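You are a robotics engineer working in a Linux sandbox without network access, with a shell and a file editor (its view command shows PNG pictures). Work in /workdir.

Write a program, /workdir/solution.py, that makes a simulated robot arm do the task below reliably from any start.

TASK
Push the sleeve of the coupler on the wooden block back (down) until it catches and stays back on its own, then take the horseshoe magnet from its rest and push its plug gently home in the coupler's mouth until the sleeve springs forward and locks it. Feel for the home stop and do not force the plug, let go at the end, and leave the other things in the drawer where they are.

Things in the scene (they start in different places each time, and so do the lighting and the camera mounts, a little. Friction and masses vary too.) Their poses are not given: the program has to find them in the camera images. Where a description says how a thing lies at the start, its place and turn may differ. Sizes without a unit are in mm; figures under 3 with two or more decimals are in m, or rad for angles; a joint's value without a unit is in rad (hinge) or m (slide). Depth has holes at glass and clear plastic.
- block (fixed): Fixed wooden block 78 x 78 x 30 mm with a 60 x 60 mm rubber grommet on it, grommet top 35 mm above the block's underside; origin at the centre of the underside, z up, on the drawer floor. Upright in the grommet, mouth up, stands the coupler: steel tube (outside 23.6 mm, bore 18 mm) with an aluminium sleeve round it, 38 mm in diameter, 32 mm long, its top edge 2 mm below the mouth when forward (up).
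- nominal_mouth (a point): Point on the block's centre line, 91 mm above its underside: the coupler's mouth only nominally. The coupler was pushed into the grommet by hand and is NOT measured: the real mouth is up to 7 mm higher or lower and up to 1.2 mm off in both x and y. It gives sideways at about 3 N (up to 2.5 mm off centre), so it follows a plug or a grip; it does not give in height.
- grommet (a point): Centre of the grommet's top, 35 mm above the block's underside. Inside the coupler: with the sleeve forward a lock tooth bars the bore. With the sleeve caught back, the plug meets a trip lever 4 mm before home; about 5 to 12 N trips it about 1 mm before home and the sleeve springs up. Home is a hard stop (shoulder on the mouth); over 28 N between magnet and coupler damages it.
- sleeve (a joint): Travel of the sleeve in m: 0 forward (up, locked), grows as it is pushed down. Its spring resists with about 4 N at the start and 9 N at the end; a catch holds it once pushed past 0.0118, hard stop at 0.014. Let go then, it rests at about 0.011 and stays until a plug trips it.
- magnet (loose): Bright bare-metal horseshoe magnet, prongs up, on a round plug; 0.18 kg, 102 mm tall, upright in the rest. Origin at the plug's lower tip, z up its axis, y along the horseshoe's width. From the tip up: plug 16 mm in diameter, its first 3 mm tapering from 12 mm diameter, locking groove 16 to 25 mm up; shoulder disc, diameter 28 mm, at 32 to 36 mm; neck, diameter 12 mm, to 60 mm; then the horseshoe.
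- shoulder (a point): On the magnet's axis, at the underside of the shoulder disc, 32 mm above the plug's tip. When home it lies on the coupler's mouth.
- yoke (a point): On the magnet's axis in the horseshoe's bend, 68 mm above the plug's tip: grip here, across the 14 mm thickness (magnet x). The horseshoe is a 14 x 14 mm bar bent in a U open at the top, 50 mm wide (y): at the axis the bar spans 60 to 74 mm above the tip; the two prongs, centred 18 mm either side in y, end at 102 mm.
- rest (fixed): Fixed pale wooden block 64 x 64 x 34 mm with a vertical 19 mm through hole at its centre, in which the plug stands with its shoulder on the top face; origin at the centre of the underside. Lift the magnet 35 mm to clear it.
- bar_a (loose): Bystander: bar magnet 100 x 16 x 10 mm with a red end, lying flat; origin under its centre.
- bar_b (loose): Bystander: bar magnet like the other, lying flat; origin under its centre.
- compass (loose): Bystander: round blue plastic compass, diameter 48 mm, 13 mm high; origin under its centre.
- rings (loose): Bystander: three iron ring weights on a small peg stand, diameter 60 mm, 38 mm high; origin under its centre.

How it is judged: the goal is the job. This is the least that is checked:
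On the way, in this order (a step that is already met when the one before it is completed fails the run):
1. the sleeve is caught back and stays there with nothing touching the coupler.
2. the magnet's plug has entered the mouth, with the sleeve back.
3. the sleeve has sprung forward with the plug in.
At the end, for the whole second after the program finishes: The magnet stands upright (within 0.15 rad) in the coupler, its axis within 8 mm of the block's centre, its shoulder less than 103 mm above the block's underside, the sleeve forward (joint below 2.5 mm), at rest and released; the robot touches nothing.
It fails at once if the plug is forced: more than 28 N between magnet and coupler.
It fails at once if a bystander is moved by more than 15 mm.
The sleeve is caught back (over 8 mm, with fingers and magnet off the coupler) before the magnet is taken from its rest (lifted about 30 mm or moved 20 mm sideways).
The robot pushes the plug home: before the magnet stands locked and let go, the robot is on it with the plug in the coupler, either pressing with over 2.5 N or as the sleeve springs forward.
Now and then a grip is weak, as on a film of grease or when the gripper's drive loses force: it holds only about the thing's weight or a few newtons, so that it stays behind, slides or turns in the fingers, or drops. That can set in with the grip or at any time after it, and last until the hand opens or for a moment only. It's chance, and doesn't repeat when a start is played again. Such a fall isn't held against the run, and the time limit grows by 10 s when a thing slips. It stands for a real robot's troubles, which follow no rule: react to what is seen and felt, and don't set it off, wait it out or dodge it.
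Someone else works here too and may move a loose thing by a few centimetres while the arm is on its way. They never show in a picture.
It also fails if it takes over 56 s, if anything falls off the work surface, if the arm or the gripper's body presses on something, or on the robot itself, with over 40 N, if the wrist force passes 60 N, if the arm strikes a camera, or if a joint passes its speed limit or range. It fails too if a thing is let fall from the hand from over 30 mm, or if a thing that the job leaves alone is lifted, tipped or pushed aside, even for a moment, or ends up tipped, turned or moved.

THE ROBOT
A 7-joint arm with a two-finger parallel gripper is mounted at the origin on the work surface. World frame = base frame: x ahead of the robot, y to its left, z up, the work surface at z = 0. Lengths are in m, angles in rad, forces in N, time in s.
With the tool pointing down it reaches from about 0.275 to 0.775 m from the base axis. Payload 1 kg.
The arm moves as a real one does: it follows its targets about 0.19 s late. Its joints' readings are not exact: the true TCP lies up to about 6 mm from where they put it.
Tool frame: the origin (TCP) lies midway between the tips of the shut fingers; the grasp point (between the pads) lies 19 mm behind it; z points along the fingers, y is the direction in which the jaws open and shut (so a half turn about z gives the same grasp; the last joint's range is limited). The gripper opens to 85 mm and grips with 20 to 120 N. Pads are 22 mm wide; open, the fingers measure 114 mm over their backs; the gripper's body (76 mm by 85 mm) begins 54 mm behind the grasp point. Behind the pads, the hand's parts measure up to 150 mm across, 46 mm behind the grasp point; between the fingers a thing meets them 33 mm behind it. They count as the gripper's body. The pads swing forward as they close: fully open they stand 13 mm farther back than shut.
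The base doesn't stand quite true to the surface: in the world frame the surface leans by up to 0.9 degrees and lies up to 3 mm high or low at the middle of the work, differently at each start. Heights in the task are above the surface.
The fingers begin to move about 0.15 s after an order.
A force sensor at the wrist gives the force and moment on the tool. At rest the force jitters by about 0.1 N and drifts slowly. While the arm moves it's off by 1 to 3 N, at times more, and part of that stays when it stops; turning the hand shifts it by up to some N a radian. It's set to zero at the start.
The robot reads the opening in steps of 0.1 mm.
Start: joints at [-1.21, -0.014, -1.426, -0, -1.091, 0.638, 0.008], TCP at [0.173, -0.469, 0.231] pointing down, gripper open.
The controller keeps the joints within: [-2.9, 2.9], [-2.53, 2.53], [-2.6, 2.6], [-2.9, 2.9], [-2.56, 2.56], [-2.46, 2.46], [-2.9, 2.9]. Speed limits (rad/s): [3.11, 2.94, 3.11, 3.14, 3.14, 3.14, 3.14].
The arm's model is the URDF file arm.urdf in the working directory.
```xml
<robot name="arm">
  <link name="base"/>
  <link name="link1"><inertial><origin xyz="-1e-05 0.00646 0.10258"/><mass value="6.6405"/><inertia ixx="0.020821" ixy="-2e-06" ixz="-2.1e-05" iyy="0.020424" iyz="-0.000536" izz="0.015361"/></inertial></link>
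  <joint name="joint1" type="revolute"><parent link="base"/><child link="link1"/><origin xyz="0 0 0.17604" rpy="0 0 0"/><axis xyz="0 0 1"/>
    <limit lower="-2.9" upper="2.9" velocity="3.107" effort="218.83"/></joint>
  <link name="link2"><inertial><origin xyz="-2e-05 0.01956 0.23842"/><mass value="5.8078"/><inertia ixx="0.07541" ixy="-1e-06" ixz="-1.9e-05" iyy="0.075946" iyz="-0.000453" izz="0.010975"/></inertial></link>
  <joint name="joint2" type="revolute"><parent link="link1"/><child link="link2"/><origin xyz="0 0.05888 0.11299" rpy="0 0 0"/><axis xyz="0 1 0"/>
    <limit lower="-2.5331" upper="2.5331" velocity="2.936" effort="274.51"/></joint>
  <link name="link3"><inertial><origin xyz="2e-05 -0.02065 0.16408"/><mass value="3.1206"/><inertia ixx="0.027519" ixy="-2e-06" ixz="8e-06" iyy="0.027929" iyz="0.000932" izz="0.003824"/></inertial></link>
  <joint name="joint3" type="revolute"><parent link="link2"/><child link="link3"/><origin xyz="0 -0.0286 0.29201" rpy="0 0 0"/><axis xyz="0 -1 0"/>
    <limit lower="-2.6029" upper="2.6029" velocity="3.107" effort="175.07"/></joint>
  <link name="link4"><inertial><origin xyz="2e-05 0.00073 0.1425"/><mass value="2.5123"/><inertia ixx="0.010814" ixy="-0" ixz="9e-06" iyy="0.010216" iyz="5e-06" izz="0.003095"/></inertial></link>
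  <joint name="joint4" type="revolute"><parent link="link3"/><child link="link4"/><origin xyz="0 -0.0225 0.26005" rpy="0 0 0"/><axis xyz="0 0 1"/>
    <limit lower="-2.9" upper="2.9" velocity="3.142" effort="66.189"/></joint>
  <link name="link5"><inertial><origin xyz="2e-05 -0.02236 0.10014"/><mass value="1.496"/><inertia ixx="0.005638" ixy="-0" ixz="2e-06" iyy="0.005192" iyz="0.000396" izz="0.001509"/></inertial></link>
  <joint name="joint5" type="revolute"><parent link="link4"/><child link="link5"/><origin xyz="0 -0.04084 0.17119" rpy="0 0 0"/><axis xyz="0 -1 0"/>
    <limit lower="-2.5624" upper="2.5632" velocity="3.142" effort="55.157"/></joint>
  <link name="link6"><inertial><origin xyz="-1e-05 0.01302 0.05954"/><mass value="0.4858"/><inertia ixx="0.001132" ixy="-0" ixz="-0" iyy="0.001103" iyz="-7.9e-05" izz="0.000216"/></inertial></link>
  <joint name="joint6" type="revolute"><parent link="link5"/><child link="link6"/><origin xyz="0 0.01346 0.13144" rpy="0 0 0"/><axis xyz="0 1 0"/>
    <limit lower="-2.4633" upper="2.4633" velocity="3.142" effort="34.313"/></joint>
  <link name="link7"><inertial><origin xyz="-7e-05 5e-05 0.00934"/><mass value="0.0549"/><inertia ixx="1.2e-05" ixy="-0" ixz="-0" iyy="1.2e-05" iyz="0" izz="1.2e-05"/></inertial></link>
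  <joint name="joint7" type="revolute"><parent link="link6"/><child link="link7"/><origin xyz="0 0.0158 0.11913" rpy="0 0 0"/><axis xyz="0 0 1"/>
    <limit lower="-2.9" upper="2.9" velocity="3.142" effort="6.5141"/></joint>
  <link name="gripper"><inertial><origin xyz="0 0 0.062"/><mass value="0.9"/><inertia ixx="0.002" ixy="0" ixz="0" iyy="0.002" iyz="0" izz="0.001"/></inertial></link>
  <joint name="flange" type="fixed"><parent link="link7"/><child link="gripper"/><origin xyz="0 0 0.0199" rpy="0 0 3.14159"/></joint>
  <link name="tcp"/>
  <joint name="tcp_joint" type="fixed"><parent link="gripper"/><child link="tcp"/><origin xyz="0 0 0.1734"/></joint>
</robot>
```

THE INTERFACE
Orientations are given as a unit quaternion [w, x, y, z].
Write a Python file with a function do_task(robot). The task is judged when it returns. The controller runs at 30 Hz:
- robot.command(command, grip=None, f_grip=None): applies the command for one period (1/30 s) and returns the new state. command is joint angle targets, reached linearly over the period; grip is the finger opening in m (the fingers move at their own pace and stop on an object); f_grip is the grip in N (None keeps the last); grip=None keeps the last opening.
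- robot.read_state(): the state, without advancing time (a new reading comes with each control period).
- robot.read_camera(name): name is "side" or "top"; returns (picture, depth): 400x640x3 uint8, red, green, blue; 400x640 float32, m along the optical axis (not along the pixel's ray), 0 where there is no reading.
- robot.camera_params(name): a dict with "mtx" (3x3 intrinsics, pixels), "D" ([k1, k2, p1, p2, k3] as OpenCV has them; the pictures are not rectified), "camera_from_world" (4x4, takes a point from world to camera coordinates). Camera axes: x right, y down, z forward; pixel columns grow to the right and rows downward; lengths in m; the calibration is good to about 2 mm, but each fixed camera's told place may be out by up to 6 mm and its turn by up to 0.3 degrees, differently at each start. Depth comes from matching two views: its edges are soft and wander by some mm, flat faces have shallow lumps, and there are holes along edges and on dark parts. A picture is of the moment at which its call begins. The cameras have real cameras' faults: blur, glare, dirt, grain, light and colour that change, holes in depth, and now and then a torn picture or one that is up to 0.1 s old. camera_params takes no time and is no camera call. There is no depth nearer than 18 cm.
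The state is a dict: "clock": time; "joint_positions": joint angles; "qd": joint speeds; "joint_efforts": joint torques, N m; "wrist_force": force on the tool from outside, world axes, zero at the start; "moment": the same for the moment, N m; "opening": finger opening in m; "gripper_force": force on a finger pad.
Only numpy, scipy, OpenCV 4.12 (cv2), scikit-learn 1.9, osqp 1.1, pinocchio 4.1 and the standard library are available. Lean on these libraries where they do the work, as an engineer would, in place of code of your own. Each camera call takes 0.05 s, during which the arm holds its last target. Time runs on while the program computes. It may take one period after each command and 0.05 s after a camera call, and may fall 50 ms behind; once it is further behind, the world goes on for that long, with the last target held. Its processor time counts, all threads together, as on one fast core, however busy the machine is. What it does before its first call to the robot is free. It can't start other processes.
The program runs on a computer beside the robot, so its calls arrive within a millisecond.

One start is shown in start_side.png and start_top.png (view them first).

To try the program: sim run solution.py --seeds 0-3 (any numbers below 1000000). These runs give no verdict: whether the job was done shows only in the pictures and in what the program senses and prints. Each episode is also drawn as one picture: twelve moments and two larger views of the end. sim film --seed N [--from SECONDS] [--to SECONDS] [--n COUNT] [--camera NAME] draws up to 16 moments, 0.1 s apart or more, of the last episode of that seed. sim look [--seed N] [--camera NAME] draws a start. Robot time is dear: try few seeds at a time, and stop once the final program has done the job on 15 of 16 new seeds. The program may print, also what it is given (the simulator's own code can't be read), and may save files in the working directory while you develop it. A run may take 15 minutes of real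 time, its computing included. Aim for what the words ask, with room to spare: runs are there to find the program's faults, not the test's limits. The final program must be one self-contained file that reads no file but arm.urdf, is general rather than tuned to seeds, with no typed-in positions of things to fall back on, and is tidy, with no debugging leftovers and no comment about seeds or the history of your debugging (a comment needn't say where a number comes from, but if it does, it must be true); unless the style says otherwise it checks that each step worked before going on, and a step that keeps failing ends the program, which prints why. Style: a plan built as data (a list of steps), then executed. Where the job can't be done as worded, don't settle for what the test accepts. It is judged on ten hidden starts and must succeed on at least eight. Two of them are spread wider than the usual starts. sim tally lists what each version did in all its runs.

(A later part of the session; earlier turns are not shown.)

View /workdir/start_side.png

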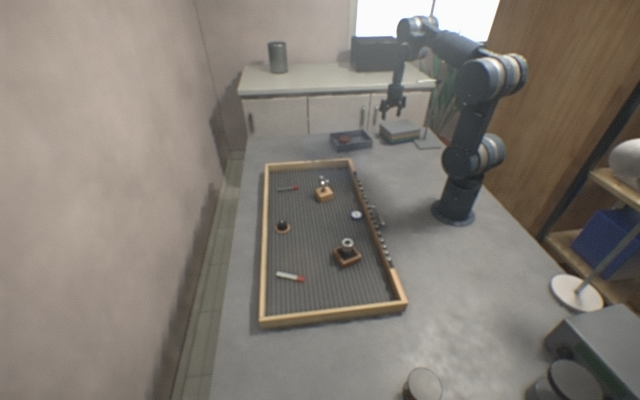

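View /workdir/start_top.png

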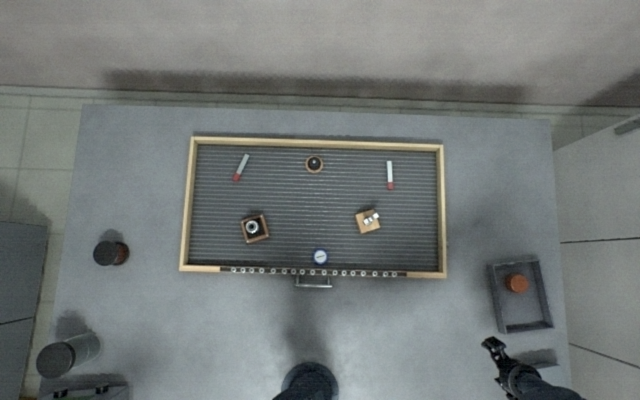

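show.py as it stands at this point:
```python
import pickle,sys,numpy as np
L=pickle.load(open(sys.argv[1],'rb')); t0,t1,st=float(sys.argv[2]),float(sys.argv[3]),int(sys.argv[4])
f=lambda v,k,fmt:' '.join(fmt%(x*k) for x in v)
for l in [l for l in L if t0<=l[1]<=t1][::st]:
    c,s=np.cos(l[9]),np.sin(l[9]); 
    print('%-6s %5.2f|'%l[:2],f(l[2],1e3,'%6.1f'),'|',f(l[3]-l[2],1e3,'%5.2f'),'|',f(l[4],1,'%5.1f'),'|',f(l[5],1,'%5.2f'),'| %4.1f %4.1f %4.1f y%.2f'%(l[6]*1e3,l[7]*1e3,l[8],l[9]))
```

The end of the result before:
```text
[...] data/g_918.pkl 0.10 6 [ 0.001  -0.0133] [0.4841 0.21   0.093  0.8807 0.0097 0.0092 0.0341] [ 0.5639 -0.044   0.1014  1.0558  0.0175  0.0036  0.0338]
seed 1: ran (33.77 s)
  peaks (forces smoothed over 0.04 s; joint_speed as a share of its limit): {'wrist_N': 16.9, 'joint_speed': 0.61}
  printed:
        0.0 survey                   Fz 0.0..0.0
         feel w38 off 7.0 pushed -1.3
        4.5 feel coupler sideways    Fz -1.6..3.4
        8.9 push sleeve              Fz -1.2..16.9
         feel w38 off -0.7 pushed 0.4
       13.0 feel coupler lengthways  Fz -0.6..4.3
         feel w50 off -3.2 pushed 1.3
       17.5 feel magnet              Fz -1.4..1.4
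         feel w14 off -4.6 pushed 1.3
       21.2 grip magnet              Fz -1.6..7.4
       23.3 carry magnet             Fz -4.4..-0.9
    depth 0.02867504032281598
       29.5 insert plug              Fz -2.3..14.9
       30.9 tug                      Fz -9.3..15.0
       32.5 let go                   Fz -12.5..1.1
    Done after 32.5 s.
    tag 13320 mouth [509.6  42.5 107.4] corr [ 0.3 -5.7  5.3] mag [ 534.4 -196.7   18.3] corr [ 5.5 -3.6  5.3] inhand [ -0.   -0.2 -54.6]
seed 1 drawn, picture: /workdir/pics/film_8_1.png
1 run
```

```bash
cd /workdir; python3 show.py data/log_13320.pkl 5.5 9 3; python3 show.py data/log_13320.pkl 17.1 17.8 1;  python3 show.py data/log_13320.pkl 19.6 28 4; python3 show.py data/log_13320.pkl 28 31.6 1
```

View /workdir/pics/film_8_1.png

```text
push_s  5.52|  509.8   42.5  118.1 | -0.66  0.13 -1.00 |   1.0   3.2   0.3 |  0.01 -0.01  0.06 | 28.0 28.1  0.0 y-1.48
push_s  5.62|  509.8   42.5  116.5 | -0.34  0.12  0.99 |   0.8   3.4   0.3 |  0.01 -0.02  0.06 | 28.0 27.9  0.0 y-1.48
push_s  5.72|  509.8   42.5  114.9 | -0.34  0.10  2.59 |   0.7   3.4   0.1 |  0.01 -0.01  0.05 | 28.0 27.9  0.0 y-1.48
push_s  5.82|  509.8   42.5  113.3 | -0.04  0.12  4.24 |   0.4   3.3  -0.1 |  0.01  0.01  0.06 | 28.0 27.9  0.0 y-1.48
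push_s  5.92|  509.8   42.5  111.7 |  1.82  0.28  5.96 |   0.7   3.4   0.1 |  0.01 -0.03  0.06 | 28.0 27.9  0.0 y-1.48
push_s  6.02|  509.8   42.5  110.1 |  1.68  0.26  5.72 |   0.7   3.6  -0.1 |  0.01 -0.01  0.06 | 28.0 27.9  0.0 y-1.48
push_s  6.12|  509.8   42.5  108.5 |  0.84  0.17  4.85 |   0.9   3.5  -0.1 |  0.01 -0.00  0.06 | 28.0 27.9  0.0 y-1.48
push_s  6.22|  509.8   42.5  106.9 |  0.59  0.13  4.64 |   0.6   3.5   0.1 |  0.01 -0.01  0.06 | 28.0 27.9  0.0 y-1.48
push_s  6.32|  509.8   42.5  105.3 |  0.71  0.14  4.89 |   0.4   3.4  -0.3 |  0.01 -0.00  0.06 | 28.0 27.9  0.0 y-1.48
push_s  6.42|  509.8   42.5  103.7 |  0.82  0.14  5.14 |   0.6   3.4   0.2 |  0.00 -0.01  0.06 | 28.0 27.9  0.0 y-1.48
push_s  6.52|  509.8   42.5  102.1 |  0.66  0.12  4.63 |   0.9   3.0   0.0 |  0.01 -0.01  0.06 | 28.0 27.9  0.0 y-1.48
push_s  6.62|  509.8   42.5  100.5 |  0.49  0.08  3.91 |   1.4   2.7   2.9 | -0.16  0.01  0.06 | 28.0 27.9  1.6 y-1.48
push_s  6.72|  509.8   42.5   98.9 |  0.55  0.08  3.78 |   0.4   2.6   4.1 | -0.14 -0.03  0.07 | 28.0 27.9  2.0 y-1.48
push_s  6.82|  509.8   42.5   97.3 |  0.54  0.06  3.61 |   1.1   2.8   4.3 | -0.14 -0.07  0.08 | 28.0 27.9  2.4 y-1.48
push_s  6.92|  509.8   42.5   95.7 |  0.53  0.06  3.45 |   2.2   2.9   5.2 | -0.11 -0.00  0.06 | 28.0 27.9  2.8 y-1.48
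push_s  7.02|  509.8   42.5   94.1 |  0.51  0.05  3.46 |   1.4   3.4   6.7 | -0.01  0.14  0.05 | 28.0 27.9  3.2 y-1.48
push_s  7.12|  509.8   42.5   93.2 |  0.53  0.04  2.86 |  -1.2   4.1   7.0 | -0.06  0.04  0.07 | 28.0 27.9  3.3 y-1.48
push_s  7.22|  509.8   42.5   92.6 |  0.57  0.03  2.14 |   1.7   3.0   6.8 | -0.23 -0.02  0.05 | 28.0 27.9  3.4 y-1.48
push_s  7.32|  509.8   42.5   92.0 |  0.55  0.01  1.88 |   1.2   1.3   7.2 | -0.31  0.10  0.04 | 28.0 27.9  3.5 y-1.48
push_s  7.42|  509.8   42.5   91.4 |  0.55  0.02  1.85 |   0.4   1.3   7.2 | -0.21  0.16  0.05 | 28.0 27.9  3.6 y-1.48
push_s  7.52|  509.8   42.5   90.8 |  0.54  0.02  1.81 |  -0.9   2.8   8.2 | -0.02  0.21  0.05 | 28.0 27.9  3.9 y-1.48
push_s  7.62|  509.8   42.5   90.2 |  0.55  0.03  1.83 |  -1.2   4.3   7.7 |  0.03  0.17  0.05 | 28.0 27.9  3.8 y-1.48
push_s  7.72|  509.8   42.5   89.6 |  0.56  0.01  1.85 |  -0.1   4.0   8.3 | -0.15  0.14  0.04 | 28.0 27.9  3.9 y-1.48
push_s  7.82|  509.8   42.5   89.0 |  0.61  0.00  1.99 |  -1.2   1.6  15.0 | -0.35  0.50  0.07 | 28.0 27.9  7.3 y-1.48
push_s  7.92|  509.8   42.5   91.7 |  0.78  0.05 -0.79 |  -3.0   4.2  16.6 |  0.12  0.77  0.05 | 28.0 27.9  8.2 y-1.48
push_s  8.02|  509.8   42.5   97.9 |  0.79  0.04 -7.00 |  -2.8   4.1  16.9 |  0.11  0.78  0.05 | 28.0 27.9  8.2 y-1.48
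push_s  8.12|  509.8   42.5   99.0 |  0.34 -0.03 -7.65 |   5.3   2.0   7.9 | -0.31 -0.83  0.09 | 28.0 27.9  3.9 y-1.48
push_s  8.22|  509.8   42.5   99.0 | -0.16 -0.05 -5.88 |   5.0   2.5   7.0 | -0.30 -0.75  0.11 | 28.0 27.9  3.6 y-1.48
push_s  8.32|  509.8   42.5   99.0 | -0.61 -0.06 -5.01 |   3.0   3.1   2.2 | -0.02 -0.43  0.08 | 28.0 27.9  1.0 y-1.48
push_s  8.42|  509.8   42.5   99.0 | -1.86 -0.17 -4.95 |   1.5   3.6   1.1 |  0.02 -0.15  0.06 | 28.0 27.9  0.4 y-1.48
push_s  8.52|  509.8   42.5   99.0 | -2.55 -0.23 -4.49 |   0.5   3.3   0.1 |  0.01 -0.01  0.05 | 28.0 27.9  0.0 y-1.48
push_s  8.62|  509.8   42.5   99.0 | -1.79 -0.16 -3.53 |   0.8   3.4  -0.1 |  0.00 -0.01  0.06 | 28.0 27.9  0.0 y-1.48
push_s  8.72|  509.8   42.5   99.0 | -1.16 -0.10 -2.55 |   0.7   3.3  -0.2 |  0.01 -0.01  0.05 | 28.0 27.9  0.0 y-1.48
push_s  8.82|  509.8   42.5   99.0 | -0.62 -0.05 -1.44 |   0.7   3.1   0.2 |  0.01 -0.01  0.06 | 28.0 27.9  0.0 y-1.48
fcleng  8.92|  509.8   42.5   99.0 | -0.29 -0.01 -0.70 |   0.4   3.4   0.1 |  0.01 -0.01  0.06 | 75.0 27.9  0.0 y-1.48
fmagne 17.10|  529.1 -198.8   79.3 | -0.10 -0.08 -0.18 |   0.9   2.5   0.2 |  0.00 -0.01  0.04 | 57.8 60.4  0.0 y-1.78
fmagne 17.13|  529.1 -198.8   79.3 | -0.11 -0.08 -0.18 |   0.7   2.3   0.2 |  0.01 -0.01  0.04 | 57.2 59.9  0.0 y-1.78
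fmagne 17.17|  529.1 -198.8   79.3 | -0.10 -0.07 -0.18 |   0.7   2.1   0.1 |  0.01 -0.02  0.04 | 56.6 59.2  0.0 y-1.78
fmagne 17.20|  529.1 -198.8   79.3 | -0.10 -0.08 -0.18 |   1.0   2.3   0.1 |  0.01 -0.01  0.04 | 56.0 58.6  0.0 y-1.78
fmagne 17.23|  529.1 -198.8   79.3 | -0.11 -0.08 -0.18 |   0.9   2.3   0.3 |  0.00 -0.01  0.04 | 55.4 58.0  0.0 y-1.78
fmagne 17.27|  529.1 -198.8   79.3 | -0.10 -0.08 -0.18 |   1.0   2.4   0.1 |  0.01 -0.01  0.05 | 54.8 57.4  0.0 y-1.78
fmagne 17.30|  529.1 -198.8   79.3 | -0.10 -0.08 -0.18 |   0.6   2.6   0.1 |  0.01 -0.02  0.04 | 54.2 56.9  0.0 y-1.78
fmagne 17.33|  529.1 -198.8   79.3 | -0.09 -0.08 -0.17 |   0.7   3.4   0.7 |  0.17 -0.02  0.04 | 53.6 56.2  0.4 y-1.78
fmagne 17.37|  529.1 -198.8   79.3 | -0.09 -0.07 -0.17 |   1.0   3.0   0.5 |  0.14 -0.01  0.05 | 62.5 55.6  0.3 y-1.78
fmagne 17.40|  529.1 -198.8   79.3 | -0.10 -0.08 -0.17 |   0.9   3.2   0.8 |  0.15 -0.02  0.04 | 62.5 55.1  0.3 y-1.78
fmagne 17.43|  529.1 -198.8   79.3 | -0.10 -0.08 -0.18 |   0.8   3.3   0.8 |  0.15 -0.01  0.05 | 62.5 54.4  0.3 y-1.78
fmagne 17.47|  529.1 -198.8   79.3 | -0.11 -0.06 -0.18 |   0.9   3.2   0.7 |  0.14 -0.02  0.05 | 62.5 53.8  0.3 y-1.78
grip_m 17.50|  529.1 -198.8   79.3 | -0.11 -0.08 -0.19 |   0.9   2.4   0.1 |  0.01 -0.01  0.05 | 75.0 55.1  0.0 y-1.78
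grip_m 17.53|  529.1 -198.7   79.3 | -0.10 -0.09 -0.17 |   1.0   2.3   0.2 |  0.00 -0.02  0.05 | 75.0 59.5  0.0 y-1.79
grip_m 17.57|  529.1 -198.7   79.3 | -0.10 -0.09 -0.16 |   0.9   2.4   0.3 |  0.01 -0.01  0.03 | 75.0 62.2  0.0 y-1.79
grip_m 17.60|  529.1 -198.7   79.3 | -0.10 -0.10 -0.13 |   1.0   2.4   0.2 |  0.01 -0.01  0.04 | 75.0 62.5  0.0 y-1.80
grip_m 17.63|  529.1 -198.7   79.2 | -0.12 -0.12 -0.10 |   0.9   2.5   0.2 |  0.00 -0.01  0.04 | 75.0 63.8  0.0 y-1.81
grip_m 17.67|  529.1 -198.7   79.2 | -0.11 -0.15 -0.04 |   0.8   2.5   0.2 |  0.00 -0.01  0.04 | 75.0 68.2  0.0 y-1.82
grip_m 17.70|  529.1 -198.6   79.1 | -0.13 -0.19  0.03 |   1.1   2.8  -0.2 |  0.01 -0.01  0.04 | 75.0 72.9  0.0 y-1.84
grip_m 17.73|  529.1 -198.6   79.0 | -0.14 -0.24  0.12 |   1.1   2.7   0.2 |  0.01 -0.01  0.05 | 75.0 74.8  0.0 y-1.86
grip_m 17.77|  529.1 -198.5   78.9 | -0.15 -0.30  0.23 |   0.7   2.6   0.1 |  0.01 -0.01  0.05 | 75.0 74.9  0.0 y-1.89
grip_m 17.80|  529.2 -198.5   78.8 | -0.10 -0.39  0.37 |   0.8   2.7   0.2 |  0.00 -0.02  0.06 | 75.0 74.9  0.0 y-1.93
grip_m 19.60|  529.8 -195.7   73.3 | -0.07 -0.19 -0.02 |  -1.0  -0.7   0.1 | -0.01 -0.00 -0.01 | 28.4 31.0  0.0 y-3.35
grip_m 19.73|  529.8 -195.7   73.3 | -0.06 -0.16 -0.02 |  -1.1  -0.7  -0.0 | -0.01  0.01 -0.00 | 26.0 28.6  0.0 y-3.35
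grip_m 19.87|  529.8 -195.7   73.3 | -0.06 -0.16 -0.02 |  -1.0  -0.6  -0.1 | -0.01 -0.00 -0.01 | 23.6 26.2  0.0 y-3.35
grip_m 20.00|  529.8 -195.7   73.3 | -0.06 -0.16 -0.02 |  -1.0  -0.5  -0.1 | -0.01 -0.00 -0.02 | 21.2 23.8  0.0 y-3.35
grip_m 20.13|  529.8 -195.7   73.3 | -0.04 -0.14 -0.02 |  -1.5  -0.6   0.4 |  0.01 -0.01 -0.01 | 29.5 21.4  0.2 y-3.35
grip_m 20.27|  530.5 -195.8   73.3 | -0.65 -0.02  0.00 |  -1.1  -0.5  -0.2 | -0.01  0.00 -0.01 | 29.5 29.2  0.0 y-3.35
grip_m 20.40|  533.6 -196.5   73.3 | -4.00  0.74 -0.82 |  -1.2  -0.7  -0.0 | -0.01 -0.01 -0.01 | 29.5 29.5  0.0 y-3.35
grip_m 20.53|  534.4 -196.7   73.3 | -4.25  1.09 -3.15 |  -1.1  -0.5  -0.1 | -0.01  0.01 -0.01 | 29.5 29.5  0.0 y-3.35
grip_m 20.67|  534.4 -196.7   73.3 | -0.74  0.08 -1.52 |  -1.0  -0.8   0.2 | -0.02 -0.01 -0.00 | 29.5 29.5  0.0 y-3.35
grip_m 20.80|  534.4 -196.7   73.3 |  0.15 -0.22 -0.40 |  -1.4  -0.9   0.3 | -0.02  0.01 -0.02 | 29.5 29.5  0.0 y-3.35
grip_m 20.93|  534.4 -196.7   73.3 | -0.11 -0.12 -0.35 |  -1.4  -0.8   0.1 | -0.01  0.00 -0.01 |  0.0 29.5  0.0 y-3.35
grip_m 21.07|  534.4 -196.7   73.3 | -0.08 -0.14 -0.17 |  -1.4  -0.6   0.2 | -0.02 -0.00 -0.01 |  0.0 18.6  0.0 y-3.35
grip_m 21.20|  534.4 -196.7   73.3 |  0.04 -0.17  0.11 |  -1.2  -0.3  -1.6 |  0.10  0.02 -0.01 |  0.0 12.7 59.6 y-3.35
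carry_ 21.33|  534.4 -196.7   74.7 |  0.04 -0.17 -1.32 |  -1.2  -0.3  -1.4 |  0.09  0.02 -0.01 |  0.0 12.7 59.7 y-3.35
carry_ 21.47|  534.4 -196.7   87.2 | -0.88  0.15 -13.44 |  -1.3  -0.7  -2.3 | -0.01 -0.00 -0.02 |  0.0 12.7 59.6 y-3.35
carry_ 21.60|  534.4 -196.7  113.1 | -1.99  0.85 -33.27 |   2.1  -0.5  -4.3 |  0.06 -0.92 -0.00 |  0.0 12.7 59.5 y-3.35
carry_ 21.73|  534.4 -196.7  144.5 | -1.82  0.75 -44.10 |   0.5  -0.6  -2.0 |  0.07 -0.36 -0.01 |  0.0 12.7 59.6 y-3.35
carry_ 21.87|  534.2 -194.8  170.3 | -0.92 -1.46 -40.39 |  -1.6  -1.3  -1.5 | -0.01  0.00 -0.01 |  0.0 12.7 59.6 y-3.35
carry_ 22.00|  532.7 -181.0  182.6 |  2.06 -14.27 -24.62 |  -1.1  -1.0  -1.6 | -0.07 -0.01 -0.01 |  0.0 12.7 59.6 y-3.33
carry_ 22.13|  529.6 -150.3  184.0 |  5.16 -35.28 -8.61 |  -1.3  -1.1  -2.7 | -0.09  0.03 -0.02 |  0.0 12.7 59.6 y-3.27
carry_ 22.27|  524.9 -105.8  184.0 |  8.84 -54.81  0.36 |   0.4  -1.2  -1.5 | -0.09 -0.02 -0.01 |  0.0 12.7 59.6 y-3.19
carry_ 22.40|  519.7  -55.6  184.0 |  9.02 -65.19  1.35 |  -1.2  -0.6  -2.2 | -0.06  0.00 -0.01 |  0.0 12.7 59.6 y-3.10
carry_ 22.53|  515.0   -9.7  184.0 |  7.84 -63.03  1.23 |  -0.8  -0.1  -2.3 |  0.01 -0.00 -0.02 |  0.0 12.7 59.6 y-3.01
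carry_ 22.67|  511.6   23.3  184.0 |  5.84 -49.30  1.44 |  -0.4  -0.6  -1.6 |  0.05  0.01 -0.01 |  0.0 12.7 59.6 y-2.95
carry_ 22.80|  509.9   39.4  184.0 |  3.15 -28.36  1.51 |  -0.9   1.4  -1.9 |  0.08  0.01 -0.00 |  0.0 12.7 59.6 y-2.92
carry_ 22.93|  509.6   42.3  184.0 |  0.75 -9.28  1.40 |   0.0   1.4  -1.5 |  0.09  0.02  0.01 |  0.0 12.7 59.6 y-2.92
carry_ 23.07|  509.6   42.3  184.0 |  0.17 -2.17  0.73 |  -0.3   1.0  -1.9 |  0.03 -0.00 -0.01 |  0.0 12.7 59.6 y-2.92
carry_ 23.20|  509.6   42.3  184.0 | -0.06 -1.36  0.12 |  -0.2   0.4  -1.9 | -0.01 -0.00 -0.01 |  0.0 12.7 59.6 y-2.92
insert 23.33|  509.6   42.3  183.7 | -0.03 -1.06  0.36 |  -0.3   0.2  -1.6 | -0.00 -0.01 -0.00 |  0.0 12.7 59.6 y-2.92
insert 23.47|  509.6   42.3  182.4 |  0.11 -0.64  1.54 |  -0.1   0.1  -1.6 | -0.00 -0.00 -0.00 |  0.0 12.7 59.6 y-2.92
insert 23.60|  509.6   42.3  181.0 |  0.06 -0.35  1.80 |  -0.1   0.2  -1.8 | -0.01 -0.00 -0.01 |  0.0 12.7 59.6 y-2.92
insert 23.73|  509.6   42.3  179.7 | -0.07 -0.23  1.70 |  -0.1   0.1  -2.2 |  0.00 -0.00 -0.01 |  0.0 12.7 59.6 y-2.92
insert 23.87|  509.6   42.3  178.4 | -0.05  0.09  1.74 |  -0.1   0.0  -1.9 | -0.01 -0.00 -0.00 |  0.0 12.7 59.6 y-2.92
insert 24.00|  509.6   42.3  177.0 | -0.03  0.11  1.77 |   0.1   0.5  -2.0 | -0.01 -0.00 -0.00 |  0.0 12.7 59.6 y-2.92
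insert 24.13|  509.6   42.3  175.7 | -0.02  0.12  1.78 |  -0.3  -0.1  -2.0 | -0.00  0.00 -0.00 |  0.0 12.7 59.6 y-2.92
insert 24.27|  509.6   42.3  174.4 | -0.02  0.13  1.79 |  -0.3  -0.1  -1.8 | -0.00  0.00 -0.01 |  0.0 12.7 59.6 y-2.92
insert 24.40|  509.6   42.3  173.0 | -0.01  0.12  1.79 |  -0.2   0.2  -2.2 | -0.01  0.01 -0.01 |  0.0 12.7 59.6 y-2.92
insert 24.53|  509.6   42.3  171.7 | -0.01  0.13  1.79 |  -0.3   0.2  -2.1 | -0.01 -0.00 -0.01 |  0.0 12.7 59.6 y-2.92
insert 24.67|  509.6   42.3  170.4 | -0.01  0.12  1.79 |  -0.0   0.2  -2.0 | -0.01 -0.00 -0.00 |  0.0 12.7 59.6 y-2.92
insert 24.80|  509.6   42.3  169.0 | -0.01  0.13  1.78 |  -0.2   0.3  -2.1 | -0.01  0.00 -0.00 |  0.0 12.7 59.6 y-2.92
insert 24.93|  509.6   42.3  167.7 | -0.00  0.13  1.79 |   0.0   0.1  -2.0 | -0.00 -0.00 -0.00 |  0.0 12.7 59.6 y-2.92
insert 25.07|  509.6   42.3  166.4 | -0.00  0.13  1.79 |   0.1  -0.2  -2.0 | -0.00 -0.00  0.00 |  0.0 12.7 59.6 y-2.92
insert 25.20|  509.6   42.3  165.0 | -0.00  0.13  1.79 |   0.1   0.1  -1.7 | -0.01  0.01  0.00 |  0.0 12.7 59.6 y-2.92
insert 25.33|  509.6   42.3  163.7 | -0.01  0.13  1.79 |   0.1   0.2  -1.8 | -0.01  0.00 -0.00 |  0.0 12.7 59.6 y-2.92
insert 25.47|  509.6   42.3  162.4 | -0.01  0.13  1.78 |  -0.2   0.1  -1.9 |  0.01  0.00  0.00 |  0.0 12.7 59.6 y-2.92
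insert 25.60|  509.6   42.3  161.0 |  0.07  0.23  1.94 |  -0.8   2.4   0.6 |  0.53  0.13 -0.00 |  0.0 12.7 60.0 y-2.92
insert 25.73|  509.6   42.3  160.5 |  0.13  0.38  1.40 |  -0.1   3.4  -1.4 |  0.83  0.11  0.00 |  0.0 12.7 59.9 y-2.92
insert 25.87|  509.6   42.3  159.2 |  0.01  0.37  1.62 |  -0.2   3.9  -1.5 |  0.84  0.03 -0.00 |  0.0 12.7 59.8 y-2.92
insert 26.00|  509.6   42.3  157.8 |  0.07  0.37  1.95 |  -0.1   3.5  -1.2 |  0.83  0.05  0.00 |  0.0 12.7 59.8 y-2.92
insert 26.13|  509.6   42.3  156.5 |  0.08  0.37  1.99 |  -0.3   3.3  -1.6 |  0.84  0.01 -0.01 |  0.0 12.7 59.8 y-2.92
insert 26.27|  509.6   42.3  155.2 |  0.08  0.36  2.04 |   0.2   3.4  -1.4 |  0.85 -0.01  0.00 |  0.0 12.7 59.8 y-2.92
insert 26.40|  509.6   42.3  153.8 |  0.09  0.35  2.08 |   0.2   3.6  -1.5 |  0.86 -0.02 -0.00 |  0.0 12.7 59.8 y-2.92
insert 26.53|  509.6   42.3  152.5 |  0.10  0.35  2.12 |  -0.2   3.1  -1.6 |  0.86 -0.03  0.01 |  0.0 12.7 59.8 y-2.92
insert 26.67|  509.6   42.3  151.2 |  0.10  0.34  2.17 |   0.1   3.3  -1.1 |  0.85 -0.04  0.00 |  0.0 12.7 59.8 y-2.92
insert 26.80|  509.6   42.3  149.8 |  0.12  0.34  2.23 |  -0.1   3.1  -1.0 |  0.85 -0.04  0.00 |  0.0 12.7 59.8 y-2.92
insert 26.93|  509.6   42.3  148.5 |  0.12  0.33  2.29 |   0.0   3.4  -1.1 |  0.85 -0.04 -0.00 |  0.0 12.7 59.8 y-2.92
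insert 27.07|  509.6   42.3  147.2 |  0.14  0.32  2.36 |   0.1   3.4  -1.1 |  0.85 -0.03  0.00 |  0.0 12.7 59.8 y-2.92
insert 27.20|  509.6   42.3  145.8 |  0.13  0.32  2.42 |   0.1   3.2  -1.4 |  0.83 -0.02 -0.00 |  0.0 12.7 59.8 y-2.92
insert 27.33|  509.6   42.3  144.5 |  0.14  0.30  2.51 |  -0.1   3.2  -1.5 |  0.83 -0.01  0.00 |  0.0 12.7 59.8 y-2.92
insert 27.47|  509.6   42.3  143.2 |  0.15  0.30  2.59 |  -0.5   3.3  -1.7 |  0.81  0.03 -0.00 |  0.0 12.7 59.8 y-2.92
insert 27.60|  509.6   42.3  141.8 |  0.17  0.29  2.69 |  -0.4   3.3  -1.4 |  0.79  0.06  0.00 |  0.0 12.7 59.8 y-2.92
insert 27.73|  509.6   42.3  140.5 |  0.19  0.30  2.78 |  -0.7   3.2  -1.2 |  0.77  0.09 -0.00 |  0.0 12.7 59.8 y-2.92
insert 27.87|  509.6   42.3  139.2 |  0.17  0.28  2.32 |  -0.3   3.5  -1.5 |  0.78 -0.00 -0.00 |  0.0 12.7 59.8 y-2.92
insert 28.00|  509.6   42.3  137.8 |  0.16  0.27  1.98 |   0.2   3.5  -1.1 |  0.82 -0.08 -0.01 |  0.0 12.7 59.8 y-2.92
insert 28.00|  509.6   42.3  137.8 |  0.16  0.27  1.98 |   0.2   3.5  -1.1 |  0.82 -0.08 -0.01 |  0.0 12.7 59.8 y-2.92
insert 28.03|  509.6   42.3  137.5 |  0.17  0.28  1.96 |   0.6   3.7  -1.2 |  0.83 -0.10  0.00 |  0.0 12.7 59.8 y-2.92
insert 28.07|  509.6   42.3  137.2 |  0.16  0.27  1.93 |   0.6   3.6  -1.2 |  0.85 -0.11  0.00 |  0.0 12.7 59.8 y-2.92
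insert 28.10|  509.6   42.3  136.8 |  0.17  0.27  1.93 |   0.8   3.8  -1.1 |  0.86 -0.11  0.00 |  0.0 12.7 59.8 y-2.92
insert 28.13|  509.6   42.3  136.5 |  0.17  0.27  1.92 |   0.9   3.9  -1.2 |  0.87 -0.13  0.00 |  0.0 12.7 59.8 y-2.92
insert 28.17|  509.6   42.3  136.2 |  0.18  0.27  1.92 |   0.7   4.0  -1.3 |  0.88 -0.15  0.01 |  0.0 12.7 59.8 y-2.92
insert 28.20|  509.6   42.3  135.8 |  0.17  0.26  1.92 |   0.8   4.1  -1.4 |  0.90 -0.15  0.01 |  0.0 12.7 59.8 y-2.92
insert 28.23|  509.6   42.3  135.7 |  0.20  0.26  1.76 |   0.5   3.6   2.4 |  0.84 -0.02  0.01 |  0.0 12.7 60.2 y-2.92
insert 28.27|  509.6   42.3  135.6 |  0.23  0.26  1.67 |  -0.2   3.1   3.0 |  0.74  0.10  0.00 |  0.0 12.7 60.4 y-2.92
insert 28.30|  509.6   42.3  135.4 |  0.24  0.25  1.60 |  -0.1   3.2   3.1 |  0.73  0.11  0.00 |  0.0 12.7 60.4 y-2.92
insert 28.33|  509.6   42.3  135.3 |  0.25  0.25  1.53 |  -0.0   2.9   3.0 |  0.73  0.12  0.00 |  0.0 12.7 60.4 y-2.92
insert 28.37|  509.6   42.3  135.2 |  0.25  0.25  1.45 |   0.0   2.9   3.0 |  0.72  0.09  0.01 |  0.0 12.7 60.4 y-2.92
insert 28.40|  509.6   42.3  135.0 |  0.27  0.26  1.39 |   0.0   3.0   2.9 |  0.73  0.10  0.01 |  0.0 12.7 60.4 y-2.92
insert 28.43|  509.6   42.3  134.9 |  0.26  0.26  1.32 |  -0.3   2.9   2.8 |  0.74  0.08 -0.00 |  0.0 12.7 60.4 y-2.92
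insert 28.47|  509.6   42.3  134.8 |  0.25  0.25  1.26 |   0.1   3.1   3.1 |  0.76  0.06  0.01 |  0.0 12.7 60.4 y-2.92
insert 28.50|  509.6   42.3  134.6 |  0.24  0.25  1.22 |   0.1   3.2   3.1 |  0.75  0.05  0.00 |  0.0 12.7 60.4 y-2.92
insert 28.53|  509.6   42.3  134.5 |  0.24  0.25  1.20 |  -0.1   3.1   3.1 |  0.76  0.03 -0.01 |  0.0 12.7 60.4 y-2.92
insert 28.57|  509.6   42.3  134.4 |  0.24  0.25  1.19 |   0.0   3.0   2.8 |  0.77  0.02  0.00 |  0.0 12.7 60.4 y-2.92
insert 28.60|  509.6   42.3  134.2 |  0.24  0.25  1.17 |   0.2   3.1   3.1 |  0.78  0.01  0.00 |  0.0 12.7 60.4 y-2.92
insert 28.63|  509.6   42.3  134.1 |  0.24  0.25  1.11 |   0.2   3.3   2.8 |  0.79 -0.03  0.01 |  0.0 12.7 60.4 y-2.92
insert 28.67|  509.6   42.3  134.0 |  0.24  0.25  1.01 |   0.3   3.2   2.6 |  0.80 -0.07  0.00 |  0.0 12.7 60.4 y-2.92
insert 28.70|  509.6   42.3  133.8 |  0.25  0.26  0.92 |   0.6   3.3   2.4 |  0.81 -0.11 -0.01 |  0.0 12.7 60.3 y-2.92
insert 28.73|  509.6   42.3  133.7 |  0.25  0.26  0.85 |   0.6   3.5   2.4 |  0.83 -0.14 -0.01 |  0.0 12.7 60.3 y-2.92
insert 28.77|  509.6   42.3  133.6 |  0.24  0.25  0.78 |   1.1   3.5   2.6 |  0.83 -0.19  0.00 |  0.0 12.7 60.3 y-2.92
insert 28.80|  509.6   42.3  133.4 |  0.25  0.25  0.76 |   0.9   3.5   2.7 |  0.83 -0.22 -0.01 |  0.0 12.7 60.3 y-2.92
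insert 28.83|  509.6   42.3  133.3 |  0.17  0.24  0.68 |   1.0   3.4   0.9 |  0.79 -0.26  0.00 |  0.0 12.7 60.2 y-2.92
insert 28.87|  509.6   42.3  133.2 |  0.12  0.23  0.60 |   1.4   3.4   1.0 |  0.77 -0.33 -0.00 |  0.0 12.7 60.1 y-2.92
insert 28.90|  509.6   42.3  133.0 |  0.12  0.23  0.55 |   1.5   3.7   1.0 |  0.78 -0.34  0.00 |  0.0 12.7 60.1 y-2.92
insert 28.93|  509.6   42.3  132.9 |  0.11  0.23  0.57 |   1.3   3.6   3.4 |  0.81 -0.26 -0.01 |  0.0 12.7 60.3 y-2.92
insert 28.97|  509.6   42.3  132.8 |  0.14  0.23  0.67 |   0.5   3.6   5.7 |  0.81 -0.09  0.00 |  0.0 12.7 60.8 y-2.92
insert 29.00|  509.6   42.3  132.6 |  0.17  0.23  0.80 |   0.2   3.6   6.2 |  0.76  0.01 -0.01 |  0.0 12.7 60.8 y-2.92
insert 29.03|  509.6   42.3  132.5 |  0.20  0.23  0.93 |  -0.1   3.4   6.9 |  0.73  0.07 -0.00 |  0.0 12.7 60.9 y-2.92
insert 29.07|  509.6   42.3  132.4 |  0.22  0.24  1.03 |  -0.3   3.4   7.9 |  0.68  0.16 -0.00 |  0.0 12.7 61.0 y-2.92
insert 29.10|  509.6   42.3  132.2 |  0.27  0.24  1.14 |  -0.9   3.1   9.5 |  0.63  0.26 -0.01 |  0.0 12.7 61.3 y-2.92
insert 29.13|  509.6   42.3  132.1 |  0.32  0.23  1.26 |  -1.3   2.7  11.2 |  0.55  0.37 -0.01 |  0.0 12.7 61.4 y-2.92
insert 29.17|  509.6   42.3  132.0 |  0.36  0.24  1.37 |  -1.6   2.6  12.5 |  0.50  0.46 -0.00 |  0.0 12.7 61.6 y-2.92
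insert 29.20|  509.6   42.3  133.3 |  0.39  0.24 -0.02 |  -2.0   2.2  13.9 |  0.45  0.56 -0.00 |  0.0 12.7 61.8 y-2.92
insert 29.23|  509.6   42.3  133.3 |  0.43  0.23 -0.03 |  -2.2   1.8  14.9 |  0.40  0.64 -0.00 |  0.0 12.7 61.9 y-2.92
insert 29.27|  509.6   42.3  133.3 |  0.43  0.23 -0.03 |  -2.4   1.9  14.9 |  0.40  0.63 -0.00 |  0.0 12.7 61.9 y-2.92
insert 29.30|  509.6   42.3  133.3 |  0.43  0.23 -0.03 |  -2.3   2.1  14.7 |  0.39  0.63 -0.01 |  0.0 12.7 61.9 y-2.92
insert 29.33|  509.6   42.3  133.3 |  0.42  0.23 -0.04 |  -2.2   1.9  14.7 |  0.40  0.63  0.00 |  0.0 12.7 61.9 y-2.92
insert 29.37|  509.6   42.3  133.3 |  0.42  0.23 -0.04 |  -2.4   2.3  14.8 |  0.39  0.63 -0.01 |  0.0 12.7 61.9 y-2.92
insert 29.40|  509.6   42.3  133.3 |  0.43  0.24 -0.03 |  -2.3   2.1  14.7 |  0.40  0.63  0.00 |  0.0 12.7 61.9 y-2.92
insert 29.43|  509.6   42.3  133.3 |  0.43  0.23 -0.03 |  -2.2   2.2  14.8 |  0.40  0.63  0.00 |  0.0 12.7 61.9 y-2.92
insert 29.47|  509.6   42.3  133.3 |  0.43  0.23 -0.04 |  -2.3   2.1  14.7 |  0.40  0.63  0.00 |  0.0 12.7 61.9 y-2.92
tug    29.50|  509.6   42.3  133.3 |  0.42  0.24 -0.05 |  -2.3   2.1  14.8 |  0.40  0.63 -0.00 |  0.0 12.7 61.9 y-2.92
tug    29.53|  509.6   42.3  133.3 |  0.42  0.23 -0.03 |  -2.0   2.1  14.8 |  0.39  0.63 -0.00 |  0.0 12.7 61.9 y-2.92
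tug    29.57|  509.6   42.3  133.3 |  0.43  0.23 -0.03 |  -2.3   2.0  14.8 |  0.40  0.63 -0.00 |  0.0 12.7 61.9 y-2.92
tug    29.60|  509.6   42.3  133.3 |  0.42  0.23 -0.04 |  -2.3   2.0  15.0 |  0.40  0.63 -0.00 |  0.0 12.7 61.9 y-2.92
tug    29.63|  509.6   42.3  133.3 |  0.42  0.24 -0.03 |  -2.1   2.0  14.9 |  0.40  0.63 -0.00 |  0.0 12.7 61.9 y-2.92
tug    29.67|  509.6   42.3  133.3 |  0.43  0.24 -0.04 |  -2.2   2.2  14.8 |  0.39  0.63 -0.00 |  0.0 12.7 61.9 y-2.92
tug    29.70|  509.6   42.3  133.3 |  0.43  0.23 -0.03 |  -2.4   2.1  14.6 |  0.40  0.63 -0.01 |  0.0 12.7 61.9 y-2.92
tug    29.73|  509.6   42.3  133.3 |  0.42  0.23 -0.04 |  -2.3   2.2  14.7 |  0.40  0.62 -0.01 |  0.0 12.7 61.9 y-2.92
tug    29.77|  509.6   42.3  133.3 |  0.43  0.22 -0.03 |  -2.3   2.2  14.7 |  0.41  0.63 -0.00 |  0.0 12.7 61.9 y-2.92
tug    29.80|  509.6   42.3  133.5 |  0.43  0.23 -0.23 |  -2.3   2.0  14.9 |  0.40  0.63 -0.01 |  0.0 12.7 61.9 y-2.92
tug    29.83|  509.6   42.3  133.7 |  0.42  0.24 -0.44 |  -2.4   2.2  14.8 |  0.39  0.63 -0.00 |  0.0 12.7 61.9 y-2.92
tug    29.87|  509.6   42.3  133.9 |  0.43  0.23 -0.63 |  -2.4   2.1  14.9 |  0.40  0.63 -0.01 |  0.0 12.7 61.9 y-2.92
tug    29.90|  509.6   42.3  134.1 |  0.42  0.23 -0.83 |  -2.3   2.1  14.8 |  0.40  0.63 -0.00 |  0.0 12.7 61.9 y-2.92
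tug    29.93|  509.6   42.3  134.3 |  0.43  0.24 -1.03 |  -2.4   2.0  14.7 |  0.40  0.63 -0.01 |  0.0 12.7 61.9 y-2.92
tug    29.97|  509.6   42.3  134.5 |  0.43  0.23 -1.24 |  -2.3   2.1  15.0 |  0.39  0.63 -0.00 |  0.0 12.7 61.9 y-2.92
tug    30.00|  509.6   42.3  134.7 |  0.43  0.24 -1.43 |  -2.2   2.1  14.7 |  0.40  0.63  0.00 |  0.0 12.7 61.9 y-2.92
tug    30.03|  509.6   42.3  134.9 |  0.43  0.24 -1.63 |  -2.4   2.2  14.7 |  0.40  0.63 -0.00 |  0.0 12.7 61.9 y-2.92
tug    30.07|  509.6   42.3  135.1 |  0.42  0.24 -1.84 |  -2.3   2.0  14.8 |  0.40  0.62 -0.01 |  0.0 12.7 61.9 y-2.92
tug    30.10|  509.6   42.3  135.3 |  0.43  0.23 -2.03 |  -2.4   2.1  14.9 |  0.40  0.63 -0.00 |  0.0 12.7 61.9 y-2.92
tug    30.13|  509.6   42.3  135.5 |  0.43  0.23 -2.23 |  -2.3   2.0  14.6 |  0.40  0.63 -0.00 |  0.0 12.7 61.9 y-2.92
tug    30.17|  509.6   42.3  135.7 |  0.41  0.23 -2.43 |  -1.5   2.1  14.8 |  0.41  0.47 -0.01 |  0.0 12.7 61.9 y-2.92
tug    30.20|  509.6   42.3  135.9 |  0.39  0.23 -2.63 |  -0.8   2.2  14.6 |  0.43  0.30 -0.00 |  0.0 12.7 61.9 y-2.92
tug    30.23|  509.6   42.3  136.1 |  0.38  0.23 -2.83 |  -0.2   2.5  14.7 |  0.45  0.17  0.00 |  0.0 12.7 61.9 y-2.92
tug    30.27|  509.6   42.3  136.3 |  0.35  0.23 -3.04 |   0.6   2.4  14.8 |  0.46  0.03 -0.00 |  0.0 12.7 61.9 y-2.92
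tug    30.30|  509.6   42.3  136.5 |  0.33  0.23 -3.24 |   1.2   2.5  14.9 |  0.47 -0.12  0.00 |  0.0 12.7 61.9 y-2.92
tug    30.33|  509.6   42.3  136.7 |  0.31  0.23 -3.42 |   1.5   2.3  13.4 |  0.46 -0.23  0.00 |  0.0 12.7 61.7 y-2.92
tug    30.37|  509.6   42.3  136.9 |  0.28  0.22 -3.58 |   2.7   2.3  10.0 |  0.44 -0.43  0.01 |  0.0 12.7 61.2 y-2.92
tug    30.40|  509.6   42.3  137.1 |  0.19  0.22 -3.75 |   3.0   2.5   7.7 |  0.42 -0.52  0.02 |  0.0 12.7 61.0 y-2.92
tug    30.43|  509.6   42.3  137.3 |  0.05  0.19 -3.92 |   3.3   1.8   6.7 |  0.35 -0.58  0.01 |  0.0 12.7 60.8 y-2.92
tug    30.47|  509.6   42.3  137.5 | -0.11  0.11 -4.12 |   3.2   2.3   5.5 |  0.41 -0.57  0.01 |  0.0 12.7 60.7 y-2.92
tug    30.50|  509.6   42.3  137.7 | -0.30  0.03 -4.30 |   2.9   2.5   4.6 |  0.43 -0.54  0.01 |  0.0 12.7 60.5 y-2.92
tug    30.53|  509.6   42.3  137.9 | -0.52  0.01 -4.49 |   2.5   2.8   3.4 |  0.50 -0.51  0.02 |  0.0 12.7 60.4 y-2.92
tug    30.57|  509.6   42.3  138.1 | -0.79  0.00 -4.66 |   2.6   2.8   1.8 |  0.57 -0.50  0.01 |  0.0 12.7 60.2 y-2.92
tug    30.60|  509.6   42.3  138.3 | -1.15 -0.04 -4.78 |   2.8   2.5  -0.6 |  0.46 -0.57  0.00 |  0.0 12.7 59.9 y-2.92
tug    30.63|  509.6   42.3  138.5 | -1.38 -0.07 -4.74 |   3.1   1.3  -0.7 |  0.28 -0.63  0.00 |  0.0 12.7 59.8 y-2.92
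tug    30.67|  509.6   42.3  138.7 | -1.43 -0.07 -4.55 |   2.5   1.9  -1.0 |  0.30 -0.58  0.00 |  0.0 12.7 59.8 y-2.92
tug    30.70|  509.6   42.3  138.9 | -1.42 -0.06 -4.31 |   2.4   1.9  -3.1 |  0.33 -0.54 -0.00 |  0.0 12.7 59.7 y-2.92
tug    30.73|  509.6   42.3  139.1 | -1.39 -0.06 -4.01 |   1.8   1.6  -2.7 |  0.24 -0.43 -0.00 |  0.0 12.7 59.6 y-2.92
tug    30.77|  509.6   42.3  139.3 | -1.35 -0.06 -3.72 |   1.0   1.3  -2.7 |  0.20 -0.30 -0.00 |  0.0 12.7 59.6 y-2.92
tug    30.80|  509.6   42.3  139.5 | -1.30 -0.06 -3.46 |   0.9   0.6  -2.1 |  0.10 -0.20  0.01 |  0.0 12.7 59.6 y-2.92
tug    30.83|  509.6   42.3  139.7 | -1.25 -0.09 -3.23 |   0.6   0.5  -2.1 |  0.13 -0.10  0.00 |  0.0 12.7 59.6 y-2.92
tug    30.87|  509.6   42.3  139.9 | -1.19 -0.17 -3.08 |   0.9   0.5  -5.5 |  0.16 -0.17  0.00 |  0.0 12.7 59.2 y-2.92
tug    30.90|  509.6   42.3  140.1 | -1.20 -0.17 -3.05 |   1.1   1.4  -9.3 |  0.26 -0.31 -0.00 |  0.0 12.7 58.8 y-2.92
let_go 30.93|  509.6   42.3  137.1 | -1.23 -0.17  0.13 |   2.5   0.8 -11.5 |  0.21 -0.41  0.00 | 50.0 12.7 58.5 y-2.92
let_go 30.97|  509.6   42.3  137.1 | -1.24 -0.17  0.22 |   2.1   1.6 -12.5 |  0.25 -0.47 -0.00 | 50.0 12.7 58.5 y-2.92
let_go 31.00|  509.6   42.3  137.1 | -1.25 -0.17  0.23 |   2.0   1.2 -11.8 |  0.28 -0.39  0.00 | 50.0 12.7 58.5 y-2.92
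let_go 31.03|  509.6   42.3  137.1 | -1.24 -0.17  0.23 |   2.2   1.0 -11.7 |  0.18 -0.41 -0.01 | 50.0 12.7 58.5 y-2.92
let_go 31.07|  509.6   42.3  137.1 | -1.29 -0.18  0.21 |   1.0   1.0  -4.3 |  0.05 -0.09 -0.01 | 50.0 14.1  1.5 y-2.92
let_go 31.10|  509.6   42.3  137.1 | -1.15 -0.17  0.41 |   0.6   0.2   0.8 |  0.00 -0.02  0.01 | 50.0 18.6  0.0 y-2.92
let_go 31.13|  509.6   42.3  137.1 | -1.18 -0.18  0.36 |   0.2   0.2   0.0 | -0.01 -0.01  0.00 | 50.0 23.6  0.0 y-2.92
let_go 31.17|  509.6   42.3  137.1 | -1.05 -0.17  0.35 |  -0.2   0.1  -0.5 | -0.00  0.00 -0.00 | 50.0 28.5  0.0 y-2.92
let_go 31.20|  509.6   42.3  137.1 | -0.75 -0.15  0.46 |   0.1   0.4   0.6 | -0.01 -0.02 -0.01 | 50.0 33.6  0.0 y-2.92
let_go 31.23|  509.6   42.3  137.1 | -0.46 -0.12  0.48 |  -0.2   0.1  -0.0 | -0.01 -0.00 -0.00 | 50.0 38.5  0.0 y-2.92
let_go 31.27|  509.6   42.3  137.1 | -0.19 -0.09  0.54 |   0.1   0.0   0.1 | -0.02 -0.00 -0.00 | 50.0 43.4  0.0 y-2.92
let_go 31.30|  509.6   42.3  137.1 |  0.02 -0.08  0.59 |   0.0  -0.3   0.3 | -0.01 -0.00 -0.01 | 50.0 48.4  0.0 y-2.92
let_go 31.33|  509.6   42.3  137.1 |  0.17 -0.07  0.60 |  -0.1  -0.1  -0.4 | -0.01 -0.00 -0.00 | 50.0 49.9  0.0 y-2.92
let_go 31.37|  509.6   42.3  137.1 |  0.30 -0.05  0.57 |  -0.1   0.1   0.1 | -0.01 -0.01 -0.00 | 50.0 50.0  0.0 y-2.92
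let_go 31.40|  509.6   42.3  137.5 |  0.40 -0.05  0.19 |  -0.2  -0.2   0.0 | -0.01 -0.01  0.01 | 50.0 50.0  0.0 y-2.92
let_go 31.43|  509.6   42.3  138.5 |  0.48 -0.03 -0.79 |  -0.1  -0.3   0.1 | -0.01 -0.00 -0.00 | 50.0 50.0  0.0 y-2.92
let_go 31.47|  509.6   42.3  140.3 |  0.49 -0.03 -2.52 |  -0.2  -0.2   0.0 | -0.01 -0.00  0.00 | 50.0 50.0  0.0 y-2.92
let_go 31.50|  509.6   42.3  142.9 |  0.49 -0.04 -5.12 |  -0.4  -0.3   0.2 | -0.01 -0.00  0.00 | 50.0 50.0  0.0 y-2.92
let_go 31.53|  509.6   42.3  146.3 |  0.50 -0.04 -8.59 |  -0.2  -0.2   0.1 | -0.01  0.00 -0.00 | 50.0 50.0  0.0 y-2.92
let_go 31.57|  509.6   42.3  150.6 |  0.48 -0.04 -12.86 |   0.2  -0.2  -0.2 | -0.01 -0.03 -0.00 | 50.0 50.0  0.0 y-2.92
let_go 31.60|  509.6   42.3  155.7 | -0.01 -0.08 -17.63 |  -0.0  -0.1  -0.7 | -0.01 -0.03 -0.00 | 50.0 50.0  0.0 y-2.92
```

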